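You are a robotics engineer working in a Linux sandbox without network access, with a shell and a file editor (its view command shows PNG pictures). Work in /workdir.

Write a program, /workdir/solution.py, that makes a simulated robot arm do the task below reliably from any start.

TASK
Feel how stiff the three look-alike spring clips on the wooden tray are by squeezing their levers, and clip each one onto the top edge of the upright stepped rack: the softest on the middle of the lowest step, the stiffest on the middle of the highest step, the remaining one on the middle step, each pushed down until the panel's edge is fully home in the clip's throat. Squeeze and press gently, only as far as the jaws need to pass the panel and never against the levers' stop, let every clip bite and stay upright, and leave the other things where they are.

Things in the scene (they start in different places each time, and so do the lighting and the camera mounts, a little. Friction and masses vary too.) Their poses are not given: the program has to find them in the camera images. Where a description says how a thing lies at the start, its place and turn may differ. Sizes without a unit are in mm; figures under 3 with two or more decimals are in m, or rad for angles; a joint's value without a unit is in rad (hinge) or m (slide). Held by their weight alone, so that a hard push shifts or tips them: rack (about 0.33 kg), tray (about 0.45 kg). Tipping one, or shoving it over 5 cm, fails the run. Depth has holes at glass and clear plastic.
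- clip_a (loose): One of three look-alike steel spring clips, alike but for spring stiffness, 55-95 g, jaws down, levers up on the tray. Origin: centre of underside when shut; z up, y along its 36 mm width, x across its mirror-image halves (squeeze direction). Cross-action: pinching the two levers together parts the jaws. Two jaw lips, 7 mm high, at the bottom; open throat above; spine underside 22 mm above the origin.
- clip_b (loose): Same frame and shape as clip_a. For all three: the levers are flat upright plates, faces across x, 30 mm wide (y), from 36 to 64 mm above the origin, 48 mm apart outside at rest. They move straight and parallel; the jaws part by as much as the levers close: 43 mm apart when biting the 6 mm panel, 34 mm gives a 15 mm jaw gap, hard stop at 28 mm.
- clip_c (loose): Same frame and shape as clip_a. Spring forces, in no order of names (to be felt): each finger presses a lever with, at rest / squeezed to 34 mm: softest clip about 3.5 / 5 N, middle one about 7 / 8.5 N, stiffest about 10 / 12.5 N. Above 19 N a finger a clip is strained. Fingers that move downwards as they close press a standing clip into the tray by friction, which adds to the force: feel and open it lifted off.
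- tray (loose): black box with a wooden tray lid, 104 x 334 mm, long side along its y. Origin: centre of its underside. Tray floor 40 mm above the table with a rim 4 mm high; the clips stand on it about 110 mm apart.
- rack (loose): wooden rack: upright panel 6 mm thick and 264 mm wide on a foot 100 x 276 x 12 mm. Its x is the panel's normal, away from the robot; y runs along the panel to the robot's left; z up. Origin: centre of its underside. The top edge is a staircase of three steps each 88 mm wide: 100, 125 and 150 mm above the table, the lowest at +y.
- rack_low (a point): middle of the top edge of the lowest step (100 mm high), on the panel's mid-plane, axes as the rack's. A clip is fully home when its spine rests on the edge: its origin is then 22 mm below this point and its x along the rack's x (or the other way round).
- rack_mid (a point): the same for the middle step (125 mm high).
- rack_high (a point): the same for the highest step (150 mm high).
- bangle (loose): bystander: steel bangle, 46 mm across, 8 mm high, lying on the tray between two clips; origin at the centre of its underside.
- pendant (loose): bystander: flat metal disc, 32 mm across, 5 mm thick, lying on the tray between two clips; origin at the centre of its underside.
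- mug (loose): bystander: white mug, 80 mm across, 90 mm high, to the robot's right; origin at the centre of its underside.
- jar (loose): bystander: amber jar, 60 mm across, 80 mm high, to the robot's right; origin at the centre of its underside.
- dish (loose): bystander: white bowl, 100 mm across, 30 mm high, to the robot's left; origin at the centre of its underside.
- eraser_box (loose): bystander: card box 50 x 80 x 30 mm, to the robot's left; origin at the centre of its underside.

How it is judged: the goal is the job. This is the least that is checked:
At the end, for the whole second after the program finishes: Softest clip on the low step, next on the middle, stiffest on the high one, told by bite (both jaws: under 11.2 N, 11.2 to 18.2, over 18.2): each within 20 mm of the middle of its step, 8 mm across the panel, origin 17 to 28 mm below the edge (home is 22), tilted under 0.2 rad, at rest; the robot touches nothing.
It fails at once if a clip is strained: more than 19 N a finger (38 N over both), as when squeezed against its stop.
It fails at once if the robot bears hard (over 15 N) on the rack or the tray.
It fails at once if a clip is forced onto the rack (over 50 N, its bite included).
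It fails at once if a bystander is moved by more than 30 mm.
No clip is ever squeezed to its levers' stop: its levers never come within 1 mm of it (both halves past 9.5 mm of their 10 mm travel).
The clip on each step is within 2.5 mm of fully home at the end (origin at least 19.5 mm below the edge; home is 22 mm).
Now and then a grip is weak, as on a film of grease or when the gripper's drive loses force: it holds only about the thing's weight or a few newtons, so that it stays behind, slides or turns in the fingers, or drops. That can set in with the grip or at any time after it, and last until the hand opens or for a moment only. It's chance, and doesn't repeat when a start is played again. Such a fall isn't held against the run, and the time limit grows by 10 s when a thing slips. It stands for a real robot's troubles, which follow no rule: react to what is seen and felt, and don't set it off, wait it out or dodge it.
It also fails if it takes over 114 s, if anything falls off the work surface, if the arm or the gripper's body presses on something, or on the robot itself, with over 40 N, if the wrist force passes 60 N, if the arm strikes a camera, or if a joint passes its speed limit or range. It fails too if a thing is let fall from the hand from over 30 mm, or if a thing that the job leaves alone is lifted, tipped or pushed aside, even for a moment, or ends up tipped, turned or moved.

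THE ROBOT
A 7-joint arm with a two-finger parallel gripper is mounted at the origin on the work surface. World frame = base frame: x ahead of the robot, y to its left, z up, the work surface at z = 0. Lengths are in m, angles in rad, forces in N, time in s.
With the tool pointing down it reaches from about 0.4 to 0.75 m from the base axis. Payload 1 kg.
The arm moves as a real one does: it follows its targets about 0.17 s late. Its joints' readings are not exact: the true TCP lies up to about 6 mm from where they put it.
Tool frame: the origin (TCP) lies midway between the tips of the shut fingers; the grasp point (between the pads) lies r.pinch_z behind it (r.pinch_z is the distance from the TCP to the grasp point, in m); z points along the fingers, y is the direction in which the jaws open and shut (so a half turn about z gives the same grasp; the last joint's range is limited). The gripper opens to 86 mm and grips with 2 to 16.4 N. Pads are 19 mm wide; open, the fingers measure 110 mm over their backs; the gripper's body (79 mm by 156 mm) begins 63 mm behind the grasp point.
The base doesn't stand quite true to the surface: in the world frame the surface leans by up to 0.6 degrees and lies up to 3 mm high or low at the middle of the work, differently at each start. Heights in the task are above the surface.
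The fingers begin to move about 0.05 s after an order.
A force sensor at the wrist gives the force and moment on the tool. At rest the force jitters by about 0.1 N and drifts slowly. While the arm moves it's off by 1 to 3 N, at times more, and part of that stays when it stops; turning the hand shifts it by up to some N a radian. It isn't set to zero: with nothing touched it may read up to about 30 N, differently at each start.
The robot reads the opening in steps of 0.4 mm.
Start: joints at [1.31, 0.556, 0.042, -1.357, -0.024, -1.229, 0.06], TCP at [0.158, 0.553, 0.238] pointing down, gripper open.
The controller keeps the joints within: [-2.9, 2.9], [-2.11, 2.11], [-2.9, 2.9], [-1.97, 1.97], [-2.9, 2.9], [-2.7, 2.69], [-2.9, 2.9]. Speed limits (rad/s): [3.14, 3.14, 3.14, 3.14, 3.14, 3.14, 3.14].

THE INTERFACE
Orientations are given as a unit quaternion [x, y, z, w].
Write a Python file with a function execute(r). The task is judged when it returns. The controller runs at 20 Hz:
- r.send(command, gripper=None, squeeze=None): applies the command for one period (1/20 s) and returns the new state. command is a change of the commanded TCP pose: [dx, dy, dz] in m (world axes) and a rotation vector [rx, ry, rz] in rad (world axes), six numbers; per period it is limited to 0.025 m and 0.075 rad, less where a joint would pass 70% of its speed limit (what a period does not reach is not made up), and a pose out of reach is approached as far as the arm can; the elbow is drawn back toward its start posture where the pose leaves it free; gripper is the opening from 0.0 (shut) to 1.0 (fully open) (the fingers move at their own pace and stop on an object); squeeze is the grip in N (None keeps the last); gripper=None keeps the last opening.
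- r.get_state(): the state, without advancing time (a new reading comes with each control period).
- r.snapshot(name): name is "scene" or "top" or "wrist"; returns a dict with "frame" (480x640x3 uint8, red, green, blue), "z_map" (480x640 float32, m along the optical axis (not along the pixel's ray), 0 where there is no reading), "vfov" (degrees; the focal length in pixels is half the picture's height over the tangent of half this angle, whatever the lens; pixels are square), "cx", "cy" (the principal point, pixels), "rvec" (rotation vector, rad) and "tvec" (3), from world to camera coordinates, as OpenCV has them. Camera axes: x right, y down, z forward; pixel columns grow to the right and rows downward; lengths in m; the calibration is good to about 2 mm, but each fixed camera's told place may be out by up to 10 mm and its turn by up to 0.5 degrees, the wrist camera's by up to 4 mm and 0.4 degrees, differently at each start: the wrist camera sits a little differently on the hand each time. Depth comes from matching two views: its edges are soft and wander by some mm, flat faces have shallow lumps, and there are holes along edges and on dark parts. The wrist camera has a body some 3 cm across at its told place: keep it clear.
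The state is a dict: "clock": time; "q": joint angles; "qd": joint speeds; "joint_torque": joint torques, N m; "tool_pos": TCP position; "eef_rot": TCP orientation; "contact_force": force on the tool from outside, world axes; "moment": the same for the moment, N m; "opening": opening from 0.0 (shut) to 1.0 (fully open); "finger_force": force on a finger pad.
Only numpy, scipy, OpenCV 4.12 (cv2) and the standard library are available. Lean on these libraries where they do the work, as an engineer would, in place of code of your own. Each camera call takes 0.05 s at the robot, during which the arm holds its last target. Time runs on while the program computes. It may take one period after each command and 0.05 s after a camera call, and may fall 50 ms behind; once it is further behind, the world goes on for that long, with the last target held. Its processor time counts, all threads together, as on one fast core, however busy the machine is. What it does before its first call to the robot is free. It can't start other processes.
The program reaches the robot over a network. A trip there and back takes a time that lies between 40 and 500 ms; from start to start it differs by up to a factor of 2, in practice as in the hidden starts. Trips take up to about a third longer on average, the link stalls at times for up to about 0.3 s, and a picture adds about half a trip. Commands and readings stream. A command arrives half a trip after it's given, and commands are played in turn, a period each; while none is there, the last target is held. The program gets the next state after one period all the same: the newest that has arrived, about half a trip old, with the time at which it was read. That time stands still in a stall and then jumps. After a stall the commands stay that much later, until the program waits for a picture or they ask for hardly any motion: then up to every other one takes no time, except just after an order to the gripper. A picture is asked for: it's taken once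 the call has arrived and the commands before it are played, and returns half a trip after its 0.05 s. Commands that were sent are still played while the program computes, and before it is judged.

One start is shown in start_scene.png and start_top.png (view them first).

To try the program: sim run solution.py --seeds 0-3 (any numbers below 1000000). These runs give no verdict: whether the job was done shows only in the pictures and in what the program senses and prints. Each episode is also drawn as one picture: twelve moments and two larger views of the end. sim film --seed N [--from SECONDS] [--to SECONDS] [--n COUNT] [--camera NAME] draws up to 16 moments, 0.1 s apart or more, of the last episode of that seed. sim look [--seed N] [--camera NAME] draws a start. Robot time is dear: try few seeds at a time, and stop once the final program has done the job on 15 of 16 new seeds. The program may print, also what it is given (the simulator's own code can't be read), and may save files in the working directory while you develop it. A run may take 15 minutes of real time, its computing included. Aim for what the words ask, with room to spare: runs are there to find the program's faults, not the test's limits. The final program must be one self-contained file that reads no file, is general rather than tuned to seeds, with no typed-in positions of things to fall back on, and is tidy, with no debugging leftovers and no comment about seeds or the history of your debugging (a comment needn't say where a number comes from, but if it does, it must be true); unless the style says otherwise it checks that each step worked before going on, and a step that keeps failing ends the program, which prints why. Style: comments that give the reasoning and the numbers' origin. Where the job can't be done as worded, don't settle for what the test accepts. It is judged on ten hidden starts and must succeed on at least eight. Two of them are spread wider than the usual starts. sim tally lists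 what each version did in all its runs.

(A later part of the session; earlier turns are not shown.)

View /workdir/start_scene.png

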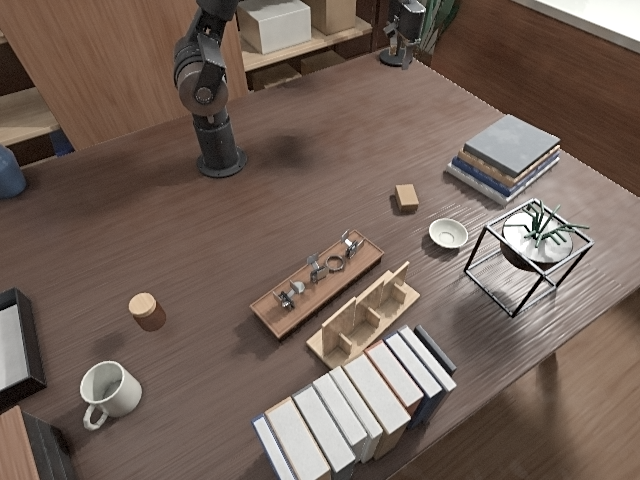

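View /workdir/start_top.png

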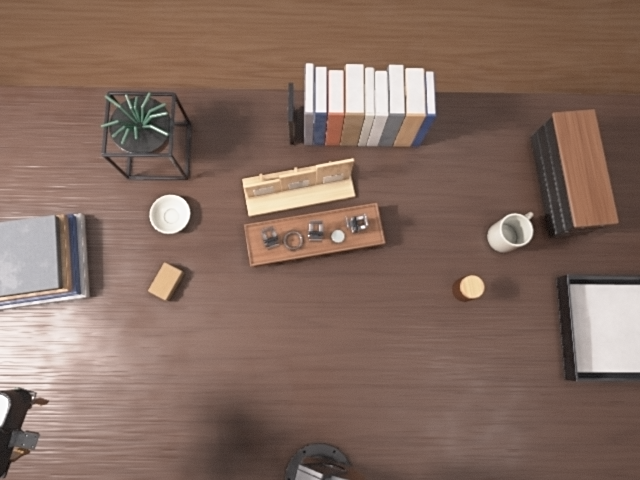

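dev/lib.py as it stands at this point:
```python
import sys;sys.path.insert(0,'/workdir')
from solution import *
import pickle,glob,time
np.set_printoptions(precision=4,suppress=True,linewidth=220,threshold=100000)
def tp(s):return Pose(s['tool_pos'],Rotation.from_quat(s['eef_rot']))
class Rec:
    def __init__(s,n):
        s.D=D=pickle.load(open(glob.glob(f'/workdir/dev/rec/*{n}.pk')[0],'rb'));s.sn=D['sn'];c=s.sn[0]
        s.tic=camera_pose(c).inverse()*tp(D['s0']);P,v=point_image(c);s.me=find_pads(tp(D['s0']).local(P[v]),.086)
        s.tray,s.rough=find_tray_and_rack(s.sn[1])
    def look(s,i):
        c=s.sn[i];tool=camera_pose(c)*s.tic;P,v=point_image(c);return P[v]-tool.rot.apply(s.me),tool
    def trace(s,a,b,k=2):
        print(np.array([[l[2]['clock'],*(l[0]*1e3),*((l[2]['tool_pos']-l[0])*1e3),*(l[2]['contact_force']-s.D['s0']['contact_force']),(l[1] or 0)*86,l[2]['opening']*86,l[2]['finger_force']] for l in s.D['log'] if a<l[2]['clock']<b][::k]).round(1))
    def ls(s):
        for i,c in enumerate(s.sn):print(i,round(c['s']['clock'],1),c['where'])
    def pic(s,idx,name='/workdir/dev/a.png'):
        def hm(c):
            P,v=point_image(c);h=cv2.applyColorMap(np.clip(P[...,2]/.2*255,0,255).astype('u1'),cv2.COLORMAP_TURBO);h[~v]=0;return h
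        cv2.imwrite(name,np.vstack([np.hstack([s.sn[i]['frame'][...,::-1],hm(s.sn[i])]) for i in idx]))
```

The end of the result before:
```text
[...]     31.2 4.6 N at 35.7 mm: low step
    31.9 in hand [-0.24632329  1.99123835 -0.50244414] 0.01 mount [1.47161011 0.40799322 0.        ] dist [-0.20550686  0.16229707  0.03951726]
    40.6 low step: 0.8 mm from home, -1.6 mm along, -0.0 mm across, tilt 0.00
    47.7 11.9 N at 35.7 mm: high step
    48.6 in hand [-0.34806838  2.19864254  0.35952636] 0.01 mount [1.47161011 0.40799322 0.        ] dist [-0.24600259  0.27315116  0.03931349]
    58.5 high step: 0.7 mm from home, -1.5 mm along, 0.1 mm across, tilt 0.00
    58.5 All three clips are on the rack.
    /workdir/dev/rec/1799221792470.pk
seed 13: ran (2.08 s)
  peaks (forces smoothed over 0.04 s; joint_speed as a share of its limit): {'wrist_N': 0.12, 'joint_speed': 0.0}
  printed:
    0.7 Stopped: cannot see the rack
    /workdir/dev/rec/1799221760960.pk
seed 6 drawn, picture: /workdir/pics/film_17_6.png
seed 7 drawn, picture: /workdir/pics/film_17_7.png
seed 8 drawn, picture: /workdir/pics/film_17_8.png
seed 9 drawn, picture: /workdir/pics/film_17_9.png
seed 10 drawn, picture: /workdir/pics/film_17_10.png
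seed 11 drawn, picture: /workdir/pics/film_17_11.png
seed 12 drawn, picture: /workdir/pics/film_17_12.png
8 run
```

```bash
cd /workdir/dev; python3 - <<'E'
from lib import *
D=pickle.load(open(glob.glob('rec/*60960.pk')[0],'rb'));c=D['sn'][1]
P,v=point_image(c);h=cv2.applyColorMap(np.clip((P[...,2]+.01)/.2*255,0,255).astype('u1'),cv2.COLORMAP_TURBO);h[~v]=0
cv2.imwrite('a.png',np.hstack([cv2.resize(a[80:330,180:460],None,fx=3,fy=3,interpolation=0) for a in (c['frame'][...,::-1],h)]))
r=Rec('92470');r.trace(19.5,24,1)
E
```

View /workdir/dev/a.png

```text
[[ 19.5 614.  -62.1 152.3   2.6   3.9  20.   -0.3   0.5   0.6  35.5  35.7   8.2]
 [ 19.6 614.  -62.  150.8   2.4   4.   20.4  -0.3   0.2   0.6  35.5  35.7   8.2]
 [ 19.6 614.  -62.1 149.3   2.3   4.1  21.1  -0.3   0.6   0.3  35.5  35.7   8.2]
 [ 19.7 614.1 -62.1 147.9   2.3   4.   21.8  -0.3   0.2   0.9  35.5  35.7   8.2]
 [ 19.7 614.1 -62.1 146.7   2.5   4.   22.2  -0.2   0.1   0.6  35.5  35.7   8.2]
 [ 19.8 614.1 -62.1 145.6   2.6   4.   22.2  -0.    0.    0.5  35.5  35.7   8.2]
 [ 19.8 614.2 -62.1 144.7   2.7   4.   22.3  -0.1   0.3   0.3  35.5  35.7   8.2]
 [ 19.9 614.2 -62.1 143.9   2.9   4.   22.4  -0.3   0.2   0.3  35.5  35.7   8.2]
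 [ 19.9 614.2 -62.1 143.2   3.1   3.9  22.2  -0.5   0.4   0.8  35.5  35.7   8.2]
 [ 20.  614.2 -62.  142.5   3.3   3.9  21.3   0.1   0.5   1.1  35.5  35.7   8.2]
 [ 20.  614.2 -62.  142.    2.9   4.   19.5   0.1   0.8   0.6  35.5  35.7   8.2]
 [ 20.1 614.2 -62.  141.5   2.5   4.1  17.5  -0.4   0.9   0.9  35.5  35.7   8.2]
 [ 20.1 614.2 -62.  141.1   2.4   4.1  16.5  -0.6   0.3   0.7  35.5  35.7   8.2]
 [ 20.2 614.2 -62.1 140.7   2.4   4.   15.5   0.    0.3   0.8  35.5  35.7   8.2]
 [ 20.2 614.2 -62.1 140.4   2.4   4.   14.8   0.3   0.2   0.9  35.5  35.7   8.2]
 [ 20.3 614.3 -62.1 140.1   2.4   4.   14.1   0.7   0.1   0.9  35.5  35.7   8.2]
 [ 20.3 614.3 -62.1 139.9   2.3   4.   13.2  -0.    0.4   0.5  35.5  35.7   8.2]
 [ 20.4 614.3 -62.1 139.7   2.3   4.   12.8  -0.1   0.2   0.3  35.5  35.7   8.2]
 [ 20.4 614.4 -62.1 139.5   2.3   4.   12.6  -0.    0.4   0.6  35.5  35.7   8.2]
 [ 20.5 614.4 -62.1 139.3   2.3   4.   12.3  -0.2   0.3   0.8  35.5  35.7   8.2]
 [ 20.5 614.4 -62.1 139.2   2.3   4.   11.9   0.    0.6   0.8  35.5  35.7   8.2]
 [ 20.6 614.4 -62.1 139.    2.3   4.   11.6  -0.1   0.6   0.6  35.5  35.7   8.2]
 [ 20.6 614.4 -62.1 138.9   2.2   4.   11.4  -0.1   0.4   0.3  35.5  35.7   8.2]
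 [ 20.7 614.5 -62.1 138.7   2.2   4.   11.3  -0.1   0.6   0.5  35.5  35.7   8.2]
 [ 20.7 614.5 -62.1 138.6   2.2   4.   11.2  -0.    0.4   0.5  35.5  35.7   8.2]
 [ 20.8 614.5 -62.1 138.4   2.2   4.   11.2  -0.2   0.4   0.4  35.5  35.7   8.2]
 [ 20.8 614.5 -62.1 138.3   2.2   4.   11.1  -0.1   0.3   0.2  35.5  35.7   8.2]
 [ 20.9 614.6 -62.1 138.1   2.2   4.   11.   -0.2   0.5   0.6  35.5  35.7   8.2]
 [ 20.9 614.6 -62.1 138.    2.2   4.   10.9  -0.2   0.6   0.3  35.5  35.7   8.2]
 [ 21.  614.6 -62.1 137.8   2.3   4.   10.9  -0.    0.3   0.4  35.5  35.7   8.2]
 [ 21.  614.6 -62.1 137.7   2.3   4.   11.   -0.3   0.7   0.8  35.5  35.7   8.2]
 [ 21.1 614.6 -62.1 137.5   2.4   4.   11.2  -0.3   0.4   1.   35.5  35.7   8.2]
 [ 21.1 614.6 -62.1 137.4   2.5   4.   11.3  -0.3   0.6   1.8  35.5  35.7   8.2]
 [ 21.2 614.6 -62.1 137.2   2.6   4.   11.4  -0.5   0.4   2.   35.5  35.7   8.2]
 [ 21.2 614.6 -62.1 137.1   2.7   4.   11.5  -0.4   0.6   2.5  35.5  35.7   8.2]
 [ 21.3 614.6 -62.1 136.9   2.8   4.   11.7  -0.3   0.6   3.   35.5  35.7   8.2]
 [ 21.3 614.6 -62.1 136.8   2.9   4.1  11.8  -0.5   0.7   3.6  35.5  35.7   8.2]
 [ 21.4 614.6 -62.1 136.6   3.    4.1  11.9  -0.6   0.8   4.2  35.5  35.7   8.2]
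 [ 21.4 614.6 -62.1 136.5   3.1   4.   12.   -0.4   1.1   4.9  35.5  35.7   8.2]
 [ 21.5 614.5 -62.1 136.3   3.2   4.   12.1  -0.4   0.8   5.3  35.5  35.7   8.2]
 [ 21.5 614.5 -62.1 136.2   3.3   4.1  12.3  -0.6   0.9   6.   35.5  35.7   8.2]
 [ 21.6 614.5 -62.1 140.6   3.4   4.1   7.8  -0.7   0.9   6.3  35.5  35.7   8.2]
 [ 21.6 614.5 -62.1 140.6   3.5   4.    7.8  -0.5   0.8   6.7  35.5  35.7   8.2]
 [ 21.7 614.5 -62.1 140.6   3.6   4.    7.8  -0.5   0.8   7.3  35.5  35.7   8.2]
 [ 21.7 614.5 -62.1 140.6   3.7   4.    7.8  -0.7   1.    7.8  38.2  35.7   8.2]
 [ 21.8 614.5 -62.1 140.6   3.8   4.    7.8  -0.9   1.1   8.5  40.6  35.7   8.2]
 [ 21.8 614.5 -62.1 140.6   3.9   4.    7.7  -0.8   1.    8.9  43.   35.7   8.2]
 [ 21.8 614.5 -62.1 140.6   3.9   4.    7.7  -0.8   1.    8.9  45.4  35.7   8.2]
 [ 21.9 614.5 -62.1 140.6   3.9   4.    7.7  -0.8   1.    8.7  47.9  35.7   8.2]
 [ 21.9 614.5 -62.1 140.6   4.    4.    7.7  -0.9   1.3   8.9  50.3  35.7   8.2]
 [ 22.  614.5 -62.1 140.6   3.7   4.    7.7  -0.7   1.6   9.2  52.7  35.7   8.2]
 [ 22.1 614.5 -62.1 140.6   3.4   4.1   7.7  -0.4   1.2   8.8  55.1  39.3   7.8]
 [ 22.1 614.5 -62.1 140.6   3.3   4.1   7.7  -0.4   1.3   9.   57.6  41.1   7.6]
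 [ 22.2 614.5 -62.1 140.6   3.5   4.    7.4   0.8   0.5   2.7  60.   43.7   0. ]
 [ 22.2 614.5 -62.1 140.6   2.1   4.    5.4  -0.    0.4   1.4  60.   45.8   0.2]
 [ 22.3 614.5 -62.1 140.6   1.4   4.    5.2  -0.6   0.6   0.4  60.   48.4   0. ]
 [ 22.3 614.5 -62.1 140.6   1.6   3.8   6.1  -0.8   0.5   1.2  60.   49.8   0. ]
 [ 22.4 614.5 -62.1 140.6   2.5   3.6   6.7   0.3   0.1   2.2  60.   52.3   0. ]
 [ 22.4 614.5 -62.1 140.6   1.2   4.1   5.4  -0.8   0.6   0.6  60.   55.2   0. ]
 [ 22.5 614.5 -62.1 140.6   1.3   4.2   5.4   0.2   0.3   0.7  60.   57.7   0. ]
 [ 22.5 614.5 -62.1 140.6   1.9   3.9   6.9  -0.   -0.2   0.7  60.   59.6   0. ]
 [ 22.6 614.5 -62.1 140.6   2.    3.9   7.5  -0.   -0.2   1.   60.   59.9   0. ]
 [ 22.6 614.5 -62.1 140.6   2.2   3.9   8.1  -0.2   0.    0.8  60.   59.9   0. ]
 [ 22.6 614.5 -62.1 140.6   2.2   3.9   8.4  -0.    0.2   0.7  60.   59.9   0. ]
 [ 22.7 614.5 -62.1 141.2   2.2   4.    8.1  -0.3   0.3   0.6  60.   59.9   0. ]
 [ 22.8 614.5 -62.1 142.5   2.4   4.    7.3  -0.5   0.2   1.   60.   59.9   0. ]
 [ 22.8 614.5 -62.1 144.4   2.5   4.    5.6  -0.2   0.1   1.   60.   59.9   0. ]
 [ 22.9 614.5 -62.1 146.9   2.6   4.    3.2  -0.2   0.2   1.2  60.   59.9   0. ]
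 [ 22.9 614.5 -62.1 150.1   2.6   4.    0.1  -0.4   0.1   1.1  60.   59.9   0. ]
 [ 22.9 614.5 -62.1 153.9   2.6   4.   -3.7  -0.3  -0.    1.1  60.   59.9   0. ]
 [ 23.  614.5 -62.1 158.3   2.7   4.   -8.   -0.3   0.1   1.   60.   59.9   0. ]
 [ 23.1 614.5 -62.1 162.8   2.5   4.  -12.2  -0.4   0.1   1.1  60.   59.9   0. ]
 [ 23.1 614.5 -62.1 167.2   2.    4.1 -16.1  -0.6   0.2   0.9  60.   59.9   0. ]
 [ 23.2 614.5 -62.1 171.    1.3   4.1 -19.   -0.4   0.4   0.9  60.   59.9   0. ]
 [ 23.2 614.5 -62.1 174.2   0.5   4.2 -21.1  -0.3   0.8   1.1  60.   59.9   0. ]
 [ 23.3 614.5 -62.1 176.8  -0.7   4.3 -22.   -0.3   0.4   1.3  60.   59.9   0. ]
 [ 23.3 614.5 -62.1 178.7  -0.8   4.4 -20.5  -0.2   0.3   1.5  60.   59.9   0. ]
 [ 23.4 614.5 -62.1 179.9  -0.1   4.3 -18.4   0.1   0.6   1.2  60.   59.9   0. ]
 [ 23.4 614.5 -62.1 180.6   0.7   4.1 -14.3  -0.6   1.2   0.9  60.   59.9   0. ]
 [ 23.5 614.5 -62.1 180.6   1.4   4.   -9.5  -0.1   0.2   1.1  60.   59.9   0. ]
 [ 23.5 614.5 -62.1 180.6   1.8   4.   -5.2   0.1   0.5   0.6  60.   59.9   0. ]
 [ 23.6 614.5 -62.1 180.6   2.    4.   -2.    0.5   0.8   0.9  60.   59.9   0. ]
 [ 23.6 614.5 -62.1 180.6   2.2   4.    1.3   0.1   0.4   0.8  60.   59.9   0. ]
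 [ 23.7 614.5 -62.1 180.6   2.3   4.    4.8   0.   -0.1   0.8  60.   59.9   0. ]
 [ 23.7 614.5 -62.1 180.6   2.4   4.    6.4   0.1  -0.2   1.1  60.   59.9   0. ]
 [ 23.8 614.5 -62.1 180.6   2.4   4.    7.1  -0.    0.1   1.1  60.   59.9   0. ]]
```

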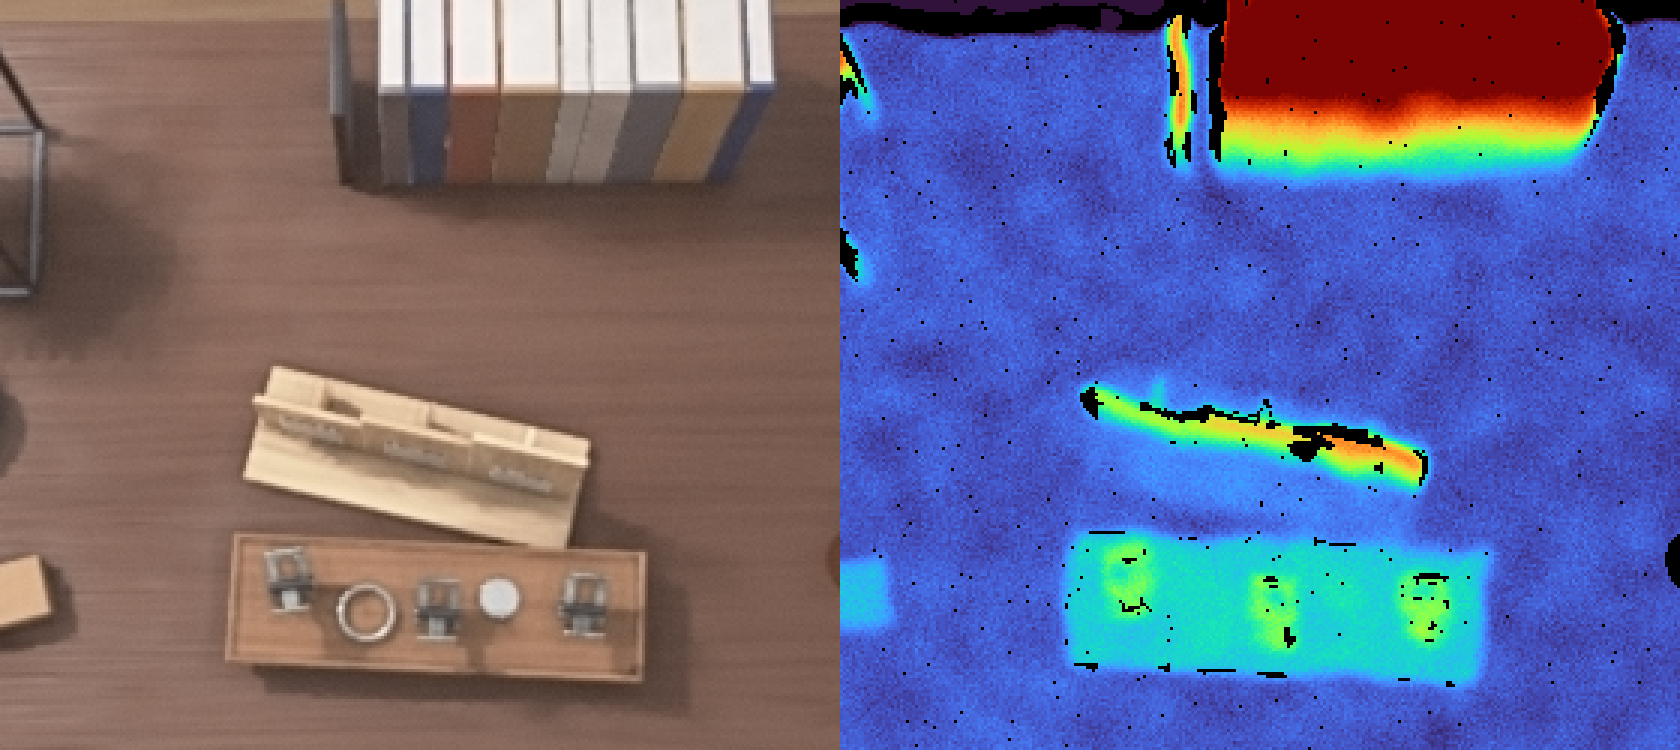

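```bash
cd /workdir/dev; cat > an.py <<'E'
from lib import *
G=Pose(.0385*UP,hand_down(0))
for f in sys.argv[1:]:
    r=Rec(f);rack=find_rack(r.look(2)[0],r.rough);L=r.D['log'];T=np.array([l[2]['clock'] for l in L])
    print(f,'rack',rack.pos,round(rack.yaw,2),'tray',r.tray.pos, 'offs',[((l[2]['tool_pos']-l[0])*1e3).round(0) for l in (L[np.searchsorted(T,r.sn[i]['s']['clock'])] for i in (2,3,4))])
    for i,c in enumerate(r.sn):
        if 'push_on' in c['where']:
            P,tool=r.look(i);k=int(np.argmin(abs(STEP_Y-rack.local(tool.pos)[1])));s=rack.shifted([0,STEP_Y[k],STEP_HEIGHT[k]])
            try:
                e=find_edge(P,s);g=find_ridge(P,tool*G.inverse()).inverse()*tool;home=e.raised(-THROAT)*g
                P2,t2=r.look(i+1);e2=find_edge(P2,s)
            except Exception as x: print(x);continue
            seg=[l[2] for l in L if c['s']['clock']<l[2]['clock']<r.sn[i+1]['s']['clock'] and l[2]['opening']*86<38]
            f0=seg[0]['contact_force'];z=seg[-1]
            print('  ',k,'edge',s.local(e.pos)*1e3,'after',s.local(e2.pos)*1e3,'pic-state',(tool.pos-c['s']['tool_pos'])*1e3,'contact',s.rot.inv().apply(z['tool_pos']-home.pos)*1e3,'F',(z['contact_force']-f0).round(1))
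E
python3 an.py 52607 55033 57751 54529 89103 91186 92470 2>&1 | sed -E 's/([0-9]\.[0-9])[0-9]{3}( |\])/\1\2/g'; python3 -c "
from lib import *
Rec('92470').trace(0,7,3)"
```

```text
52607 rack [0.6 0.0 0.0] -0.09 tray [0.54   0.0 0.    ] offs [array([ 3., -1.,  1.]), array([ 2., -1.,  0.]), array([ 2., -0.,  1.])]
   1 edge [-0.5 -0.      0.9] after [-0.4  0.      0.7] pic-state [-0.5  0.118   0.1] contact [ 0.742  -0.1  0.522 ] F [-0.6  0.3  5.5]
   0 edge [-0.6  0.      0.9] after [-0.6  0.      0.729 ] pic-state [-0.1  0.2  0.6] contact [ 0.8 -1.2  0.5] F [-0.2  0.7  3.8]
   2 edge [-0.4 -0.      0.6] after [-0.4 -0.      0.4] pic-state [-0.5  0.0  0.4] contact [ 0.4 -0.0  0.6] F [-0.3  0.2  4.8]
55033 rack [0.6 0.152  0.0] 0.15 tray [0.5 0.0 0.    ] offs [array([2., 1., 1.]), array([ 2., -0.,  0.]), array([ 1., -1.,  1.])]
   1 edge [-1.0  0.      0.956 ] after [-1.3 -0.      1.0] pic-state [0.1 0.341  0.1] contact [0.6 0.4 0.5] F [-0.7  0.1  5.6]
   2 edge [-1.1 -0.      0.1] after [-1.1  0.      0.2] pic-state [0.0 0.0 0.5] contact [0.6 0.0 0.3] F [-0.9  0.2  6.2]
   0 edge [-0.8 -0.      1.4] after [-0.6  0.      1.374 ] pic-state [-0.0  0.4 -0.0] contact [0.5 0.3 0.7] F [-0.1 -0.4  4.9]
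57751 rack [ 0.6 -0.1 -0.0] -0.08 tray [0.4 0.1 0.    ] offs [array([ 2.,  5., 10.]), array([ 4.,  3., 10.]), array([ 3.,  3., 11.])]
   2 edge [-0.8 -0.      1.1] after [-0.7  0.      1.0] pic-state [-0.5 -0.8 -1.0] contact [0.9 2.0 2.0] F [-0.3  0.8  7.7]
   1 edge [-1.4  0.      1.1] after [-1.5 -0.      1.1] pic-state [-0.4 -0.7 -0.7] contact [0.5 1.852  1.9] F [-0.3  0.3  6.5]
   0 edge [-2.7 -0.      0.9] after [-2.581  -0.      0.8] pic-state [-0.5 -1.1 -0.9] contact [0.8 1.704  2.1] F [-0.3 -0.1  7. ]
54529 rack [ 0.7  0.0 -0.0] 0.2 tray [0.5 0.0 0.    ] offs [array([3., 1., 1.]), array([ 2., -0.,  0.]), array([ 1., -1.,  1.])]
   1 edge [-0.6  0.      1.4] after [-0.6 -0.      1.5] pic-state [-0.0  0.5  0.2] contact [0.4 0.5 0.8] F [-0.6  0.3  4.6]
   0 edge [-0.6 -0.      1.2] after [-0.9 -0.      1.3] pic-state [-0.3  0.1  0.5] contact [0.6 0.1 0.848 ] F [-0.5  0.1  4.9]
   2 edge [-0.9  0.      1.5] after [-0.7 -0.      1.6] pic-state [-0.2  0.0  0.487 ] contact [0.3 0.118  0.9   ] F [-1.   0.7  4. ]
89103 rack [ 0.6 -0.1  0.0] 0.17 tray [ 0.4 -0.052   0.    ] offs [array([ 3., -1.,  1.]), array([ 2., -1.,  0.]), array([ 2., -0.,  1.])]
   1 edge [ 0.1 -0.      0.479 ] after [0.1 0.     0.4] pic-state [-0.7  0.1  0.2] contact [ 0.7 -0.0  0.179 ] F [-0.4  1.   6.6]
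   2 edge [-0.1  0.     -0.2] after [-0.1 -0.     -0.1] pic-state [-0.5 -0.4  0.3] contact [0.7 0.2 0.4] F [-0.9  1.9  6.3]
   0 edge [ 0.5 -0.      0.8] after [0.7 0.     0.7] pic-state [-0.0 -0.262   0.1] contact [0.9 0.0 0.2] F [-0.6 -0.7  5.4]
91186 rack [ 0.7 -0.0 -0.0] -0.2 tray [ 0.4 -0.0  0.    ] offs [array([3., 0., 1.]), array([ 2., -0.,  0.]), array([ 2., -1.,  1.])]
   0 edge [-1.1  0.      0.6] after [-0.9 -0.      0.4] pic-state [-0.0  0.2  0.0] contact [ 0.8 -0.2  0.9] F [0.1 0.9 5.1]
   2 edge [-0.366   0.      1.0] after [-0.1  0.      0.8] pic-state [-0.0  0.1  0.3] contact [ 0.5 -0.0  0.6] F [-0.4  0.6  5.6]
   1 edge [-0.7 -0.      1.0] after [-0.2 -0.      0.6] pic-state [0.0 0.1 0.4] contact [ 0.6 -0.116   0.6] F [0.  0.  5.3]
92470 rack [ 0.6 -0.061   0.0] -0.21 tray [0.456 0.153 0.   ] offs [array([ 2.,  5., 10.]), array([ 3.,  3., 10.]), array([ 2.,  4., 11.])]
   1 edge [-0.9  0.      1.4] after [-0.6  0.      1.3] pic-state [-1.2 -0.544  -1.4] contact [1.128  0.2 2.2] F [-0.4  1.7  8.6]
   0 edge [-1.0 -0.      1.1] after [-1.0  0.      0.9] pic-state [-1.0 -1.072  -1.5] contact [ 1.864  -0.5  1.9] F [-0.4  0.4  7.1]
   2 edge [-0.1 -0.      1.651 ] after [-0.5  0.      1.4] pic-state [-1.3 -0.9 -1.4] contact [0.7 0.1 2.1] F [-0.2  1.3  8.9]
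[[  0.8 156.9 547.6 229.1  -1.3   1.8   0.7  -0.5   0.5   1.2   0.   85.9   0. ]
 [  1.  171.5 535.7 231.5 -15.9  13.7  -1.8  -0.4   0.4   1.    0.   85.9   0. ]
 [  1.1 200.7 511.9 236.4 -45.1  37.4  -6.8  -0.5   0.    0.7   0.   85.9   0. ]
 [  1.2 234.7 484.1 242.1 -77.4  64.7 -10.4  -1.1   0.3  -0.1   0.   85.9   0. ]
 [  1.4 268.8 456.3 247.8 -83.6  73.7  -6.5  -0.3   0.8   1.1   0.   85.9   0. ]
 [  1.5 302.8 428.5 253.5 -93.5  82.3  -7.8  -1.4   1.3   1.3   0.   85.9   0. ]
 [  1.7 336.9 400.7 259.2 -85.6  76.6  -6.1  -0.3  -0.8   1.1   0.   85.9   0. ]
 [  1.9 370.9 372.9 264.8 -95.3  85.2  -7.7  -0.8   0.2   1.3   0.   85.9   0. ]
 [  2.  405.  345.2 270.5 -93.2  83.8  -7.4   0.6   0.7   1.4   0.   85.9   0. ]
 [  2.2 438.3 316.8 275.8 -98.5  85.1 -10.1   0.7  -0.3   0.5   0.   85.9   0. ]
 [  2.3 466.  284.1 278.1 -88.6  87.2  -4.8  -0.2  -0.6   0.1   0.   85.9   0. ]
 [  2.5 487.2 246.3 276.9 -75.6  97.5   5.5   0.6  -0.3   1.4   0.   85.9   0. ]
 [  2.6 506.3 206.9 274.6 -61.5 105.3  11.9  -0.2   1.3   0.7   0.   85.9   0. ]
 [  2.7 525.4 167.5 272.3 -68.3 130.4  15.2  -0.2   1.6  -0.1   0.   85.9   0. ]
 [  2.9 544.4 128.2 270.  -53.3 112.2  16.7  -0.9  -0.9   0.8   0.   85.9   0. ]
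 [  3.1 563.5  88.8 267.7 -60.5 124.5  17.6  -0.3  -0.5   1.    0.   85.9   0. ]
 [  3.2 582.6  49.4 265.4 -64.3 134.5  18.5  -0.4  -0.5   0.4   0.   85.9   0. ]
 [  3.4 601.7  10.  263.1 -65.3 138.9  18.7  -0.2   0.5   0.7   0.   85.9   0. ]
 [  3.5 618.1 -23.8 261.1 -61.5 128.3  18.6  -0.7   0.5   1.6   0.   85.9   0. ]
 [  3.7 626.3 -40.6 260.1 -53.2 111.6  17.3   0.   -0.2   1.6   0.   85.9   0. ]
 [  3.8 627.2 -42.5 260.  -31.9  68.1  14.6  -1.    1.3   0.7   0.   85.9   0. ]
 [  4.  627.2 -42.5 260.  -18.4  38.9  12.5   0.2   0.8   1.3   0.   85.9   0. ]
 [  4.6 627.2 -42.5 260.    2.2   4.8   9.8  -0.5   0.6   0.8   0.   85.9   0. ]
 [  4.8 627.2 -42.5 260.    2.3   4.3   9.7  -0.2   0.6   0.9   0.   85.9   0. ]
 [  4.9 627.2 -42.5 260.    2.3   4.2   9.7  -0.3   0.5   0.8   0.   85.9   0. ]
 [  5.1 627.2 -42.5 260.    2.7   4.    9.5  -0.4   0.6   0.9   0.   85.9   0. ]
 [  5.2 627.2 -42.5 260.    3.    4.    9.4  -0.4   0.6   1.1   0.   85.9   0. ]
 [  5.4 627.2 -42.5 260.    3.3   3.9   9.3  -0.4   0.5   0.9   0.   85.9   0. ]
 [  5.5 627.2 -42.5 260.    3.6   3.9   9.1  -0.    0.4   0.9   0.   85.9   0. ]
 [  5.7 627.2 -42.5 260.    2.7   4.    7.7  -0.2   0.2   0.4   0.   85.9   0. ]
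 [  5.8 627.2 -42.5 260.    2.4   4.    8.8   0.1   0.1   1.2   0.   85.9   0. ]
 [  6.  627.2 -42.5 260.    2.3   4.    9.4  -0.1   0.3   0.9   0.   85.9   0. ]
 [  6.5 626.1 -41.2 259.8   3.5   2.6   9.8   0.1   0.3   1.2   0.   85.9   0. ]
 [  6.7 616.3 -29.1 258.3  13.2  -9.4  11.3   0.1   0.2   1.1   0.   85.9   0. ]
 [  6.8 596.8  -4.8 255.4  32.2 -33.6  13.9   0.4   0.5   1.2   0.   85.9   0. ]]
```

```bash
cd /workdir/dev; python3 - <<'E'
from lib import *
for f in ('92470','57751','53095','52607'):
    r=Rec(f);print(r.D['s0']['tool_pos'],r.D['s0']['q'],r.D['s0']['qd'])
    for c in r.sn[:2]:print('  ',c['s']['clock'],c['s']['tool_pos'],c['s']['qd'])
    for c in [r.sn[0]]+r.sn[2:6]:
        m=tp(c['s']).inverse()*camera_pose(c);print('    ',m.pos*1e3,m.rot.as_rotvec())
E
```

```text
[0.1553 0.5489 0.2288] [ 1.3094  0.567   0.0438 -1.3663 -0.0213 -1.2293  0.0603] [-0.0014  0.0094  0.0011 -0.0055  0.0003 -0.0006 -0.0004]
   0.25 [0.1557 0.5495 0.23  ] [ 0.0006 -0.0213 -0.0047  0.0198 -0.0044  0.0046 -0.0015]
   0.75 [0.1555 0.5492 0.2295] [ 0.0022 -0.0042 -0.0004  0.0031 -0.0019 -0.0003  0.0001]
     [  81.4133   -8.0249 -145.7046] [-0.245  -0.2445  1.5563]
     [  81.7301   -8.4927 -145.1863] [-0.2454 -0.2457  1.5574]
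     [  81.33     -8.0374 -145.0641] [-0.2457 -0.2457  1.5562]
     [  81.9121   -7.48   -144.921 ] [-0.2463 -0.2452  1.5536]
     [  81.6143   -7.8455 -145.4548] [-0.2462 -0.2453  1.5556]
[0.155  0.549  0.2288] [ 1.3097  0.567   0.0439 -1.3663 -0.0212 -1.2293  0.0603] [-0.0025  0.0095  0.0009 -0.0059  0.0019 -0.002  -0.0016]
   0.2417 [0.1554 0.5495 0.2298] [-0.0007 -0.0249 -0.0065  0.0218 -0.0088  0.0043  0.0013]
   0.5583 [0.1553 0.5493 0.2294] [ 0.0015  0.0007  0.0011  0.0011 -0.0007  0.0006 -0.0009]
     [  81.3758   -7.9613 -145.558 ] [-0.2452 -0.2448  1.5564]
     [  82.1868   -8.337  -144.969 ] [-0.245  -0.2455  1.5564]
     [  81.3372   -8.0346 -145.0106] [-0.2457 -0.2458  1.5562]
     [  81.0199   -7.6922 -144.975 ] [-0.2459 -0.2457  1.556 ]
     [  81.2655   -7.968  -145.5693] [-0.2463 -0.2453  1.5564]
[0.1562 0.5523 0.2316] [ 1.3093  0.5667  0.0437 -1.3583 -0.0214 -1.2293  0.0603] [-0.0017  0.0114  0.002  -0.0059  0.0016  0.0026  0.0001]
   0.2667 [0.1566 0.553  0.2326] [-0.0004 -0.0071 -0.0012  0.01   -0.0028  0.006  -0.0002]
   0.6417 [0.1565 0.5529 0.2325] [ 0.     -0.0031 -0.0011  0.0021 -0.0013 -0.0027 -0.    ]
     [  81.1765   -8.0941 -145.1533] [-0.2459 -0.2457  1.5562]
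     [  81.3706   -8.0188 -144.9887] [-0.2457 -0.2458  1.5562]
     [  81.0742   -7.9987 -145.0426] [-0.2456 -0.2457  1.5569]
     [  81.3052   -8.0498 -145.0856] [-0.2458 -0.2458  1.5563]
     [  81.3162   -8.0394 -145.0562] [-0.2458 -0.2456  1.5562]
[0.1563 0.5533 0.2382] [ 1.3097  0.5559  0.0436 -1.3572 -0.0216 -1.2293  0.0603] [-0.0058 -0.0015 -0.0041  0.0018 -0.0025 -0.0003  0.0005]
   0.175 [0.1562 0.5534 0.2383] [-0.0019  0.0002 -0.0007 -0.0006 -0.002   0.0017 -0.0003]
   0.5083 [0.1564 0.5534 0.2383] [ 0.0007 -0.002   0.0011  0.0014  0.     -0.0033  0.001 ]
     [  81.2958   -7.7415 -145.031 ] [-0.2459 -0.2456  1.5567]
     [  81.9293   -8.6592 -145.499 ] [-0.2454 -0.245   1.5565]
     [  80.8003   -7.1618 -145.0101] [-0.246  -0.2459  1.5563]
     [  81.7206   -7.8485 -145.4706] [-0.2461 -0.2448  1.5555]
     [  81.3268   -8.044  -145.0039] [-0.2457 -0.2457  1.5563]
```

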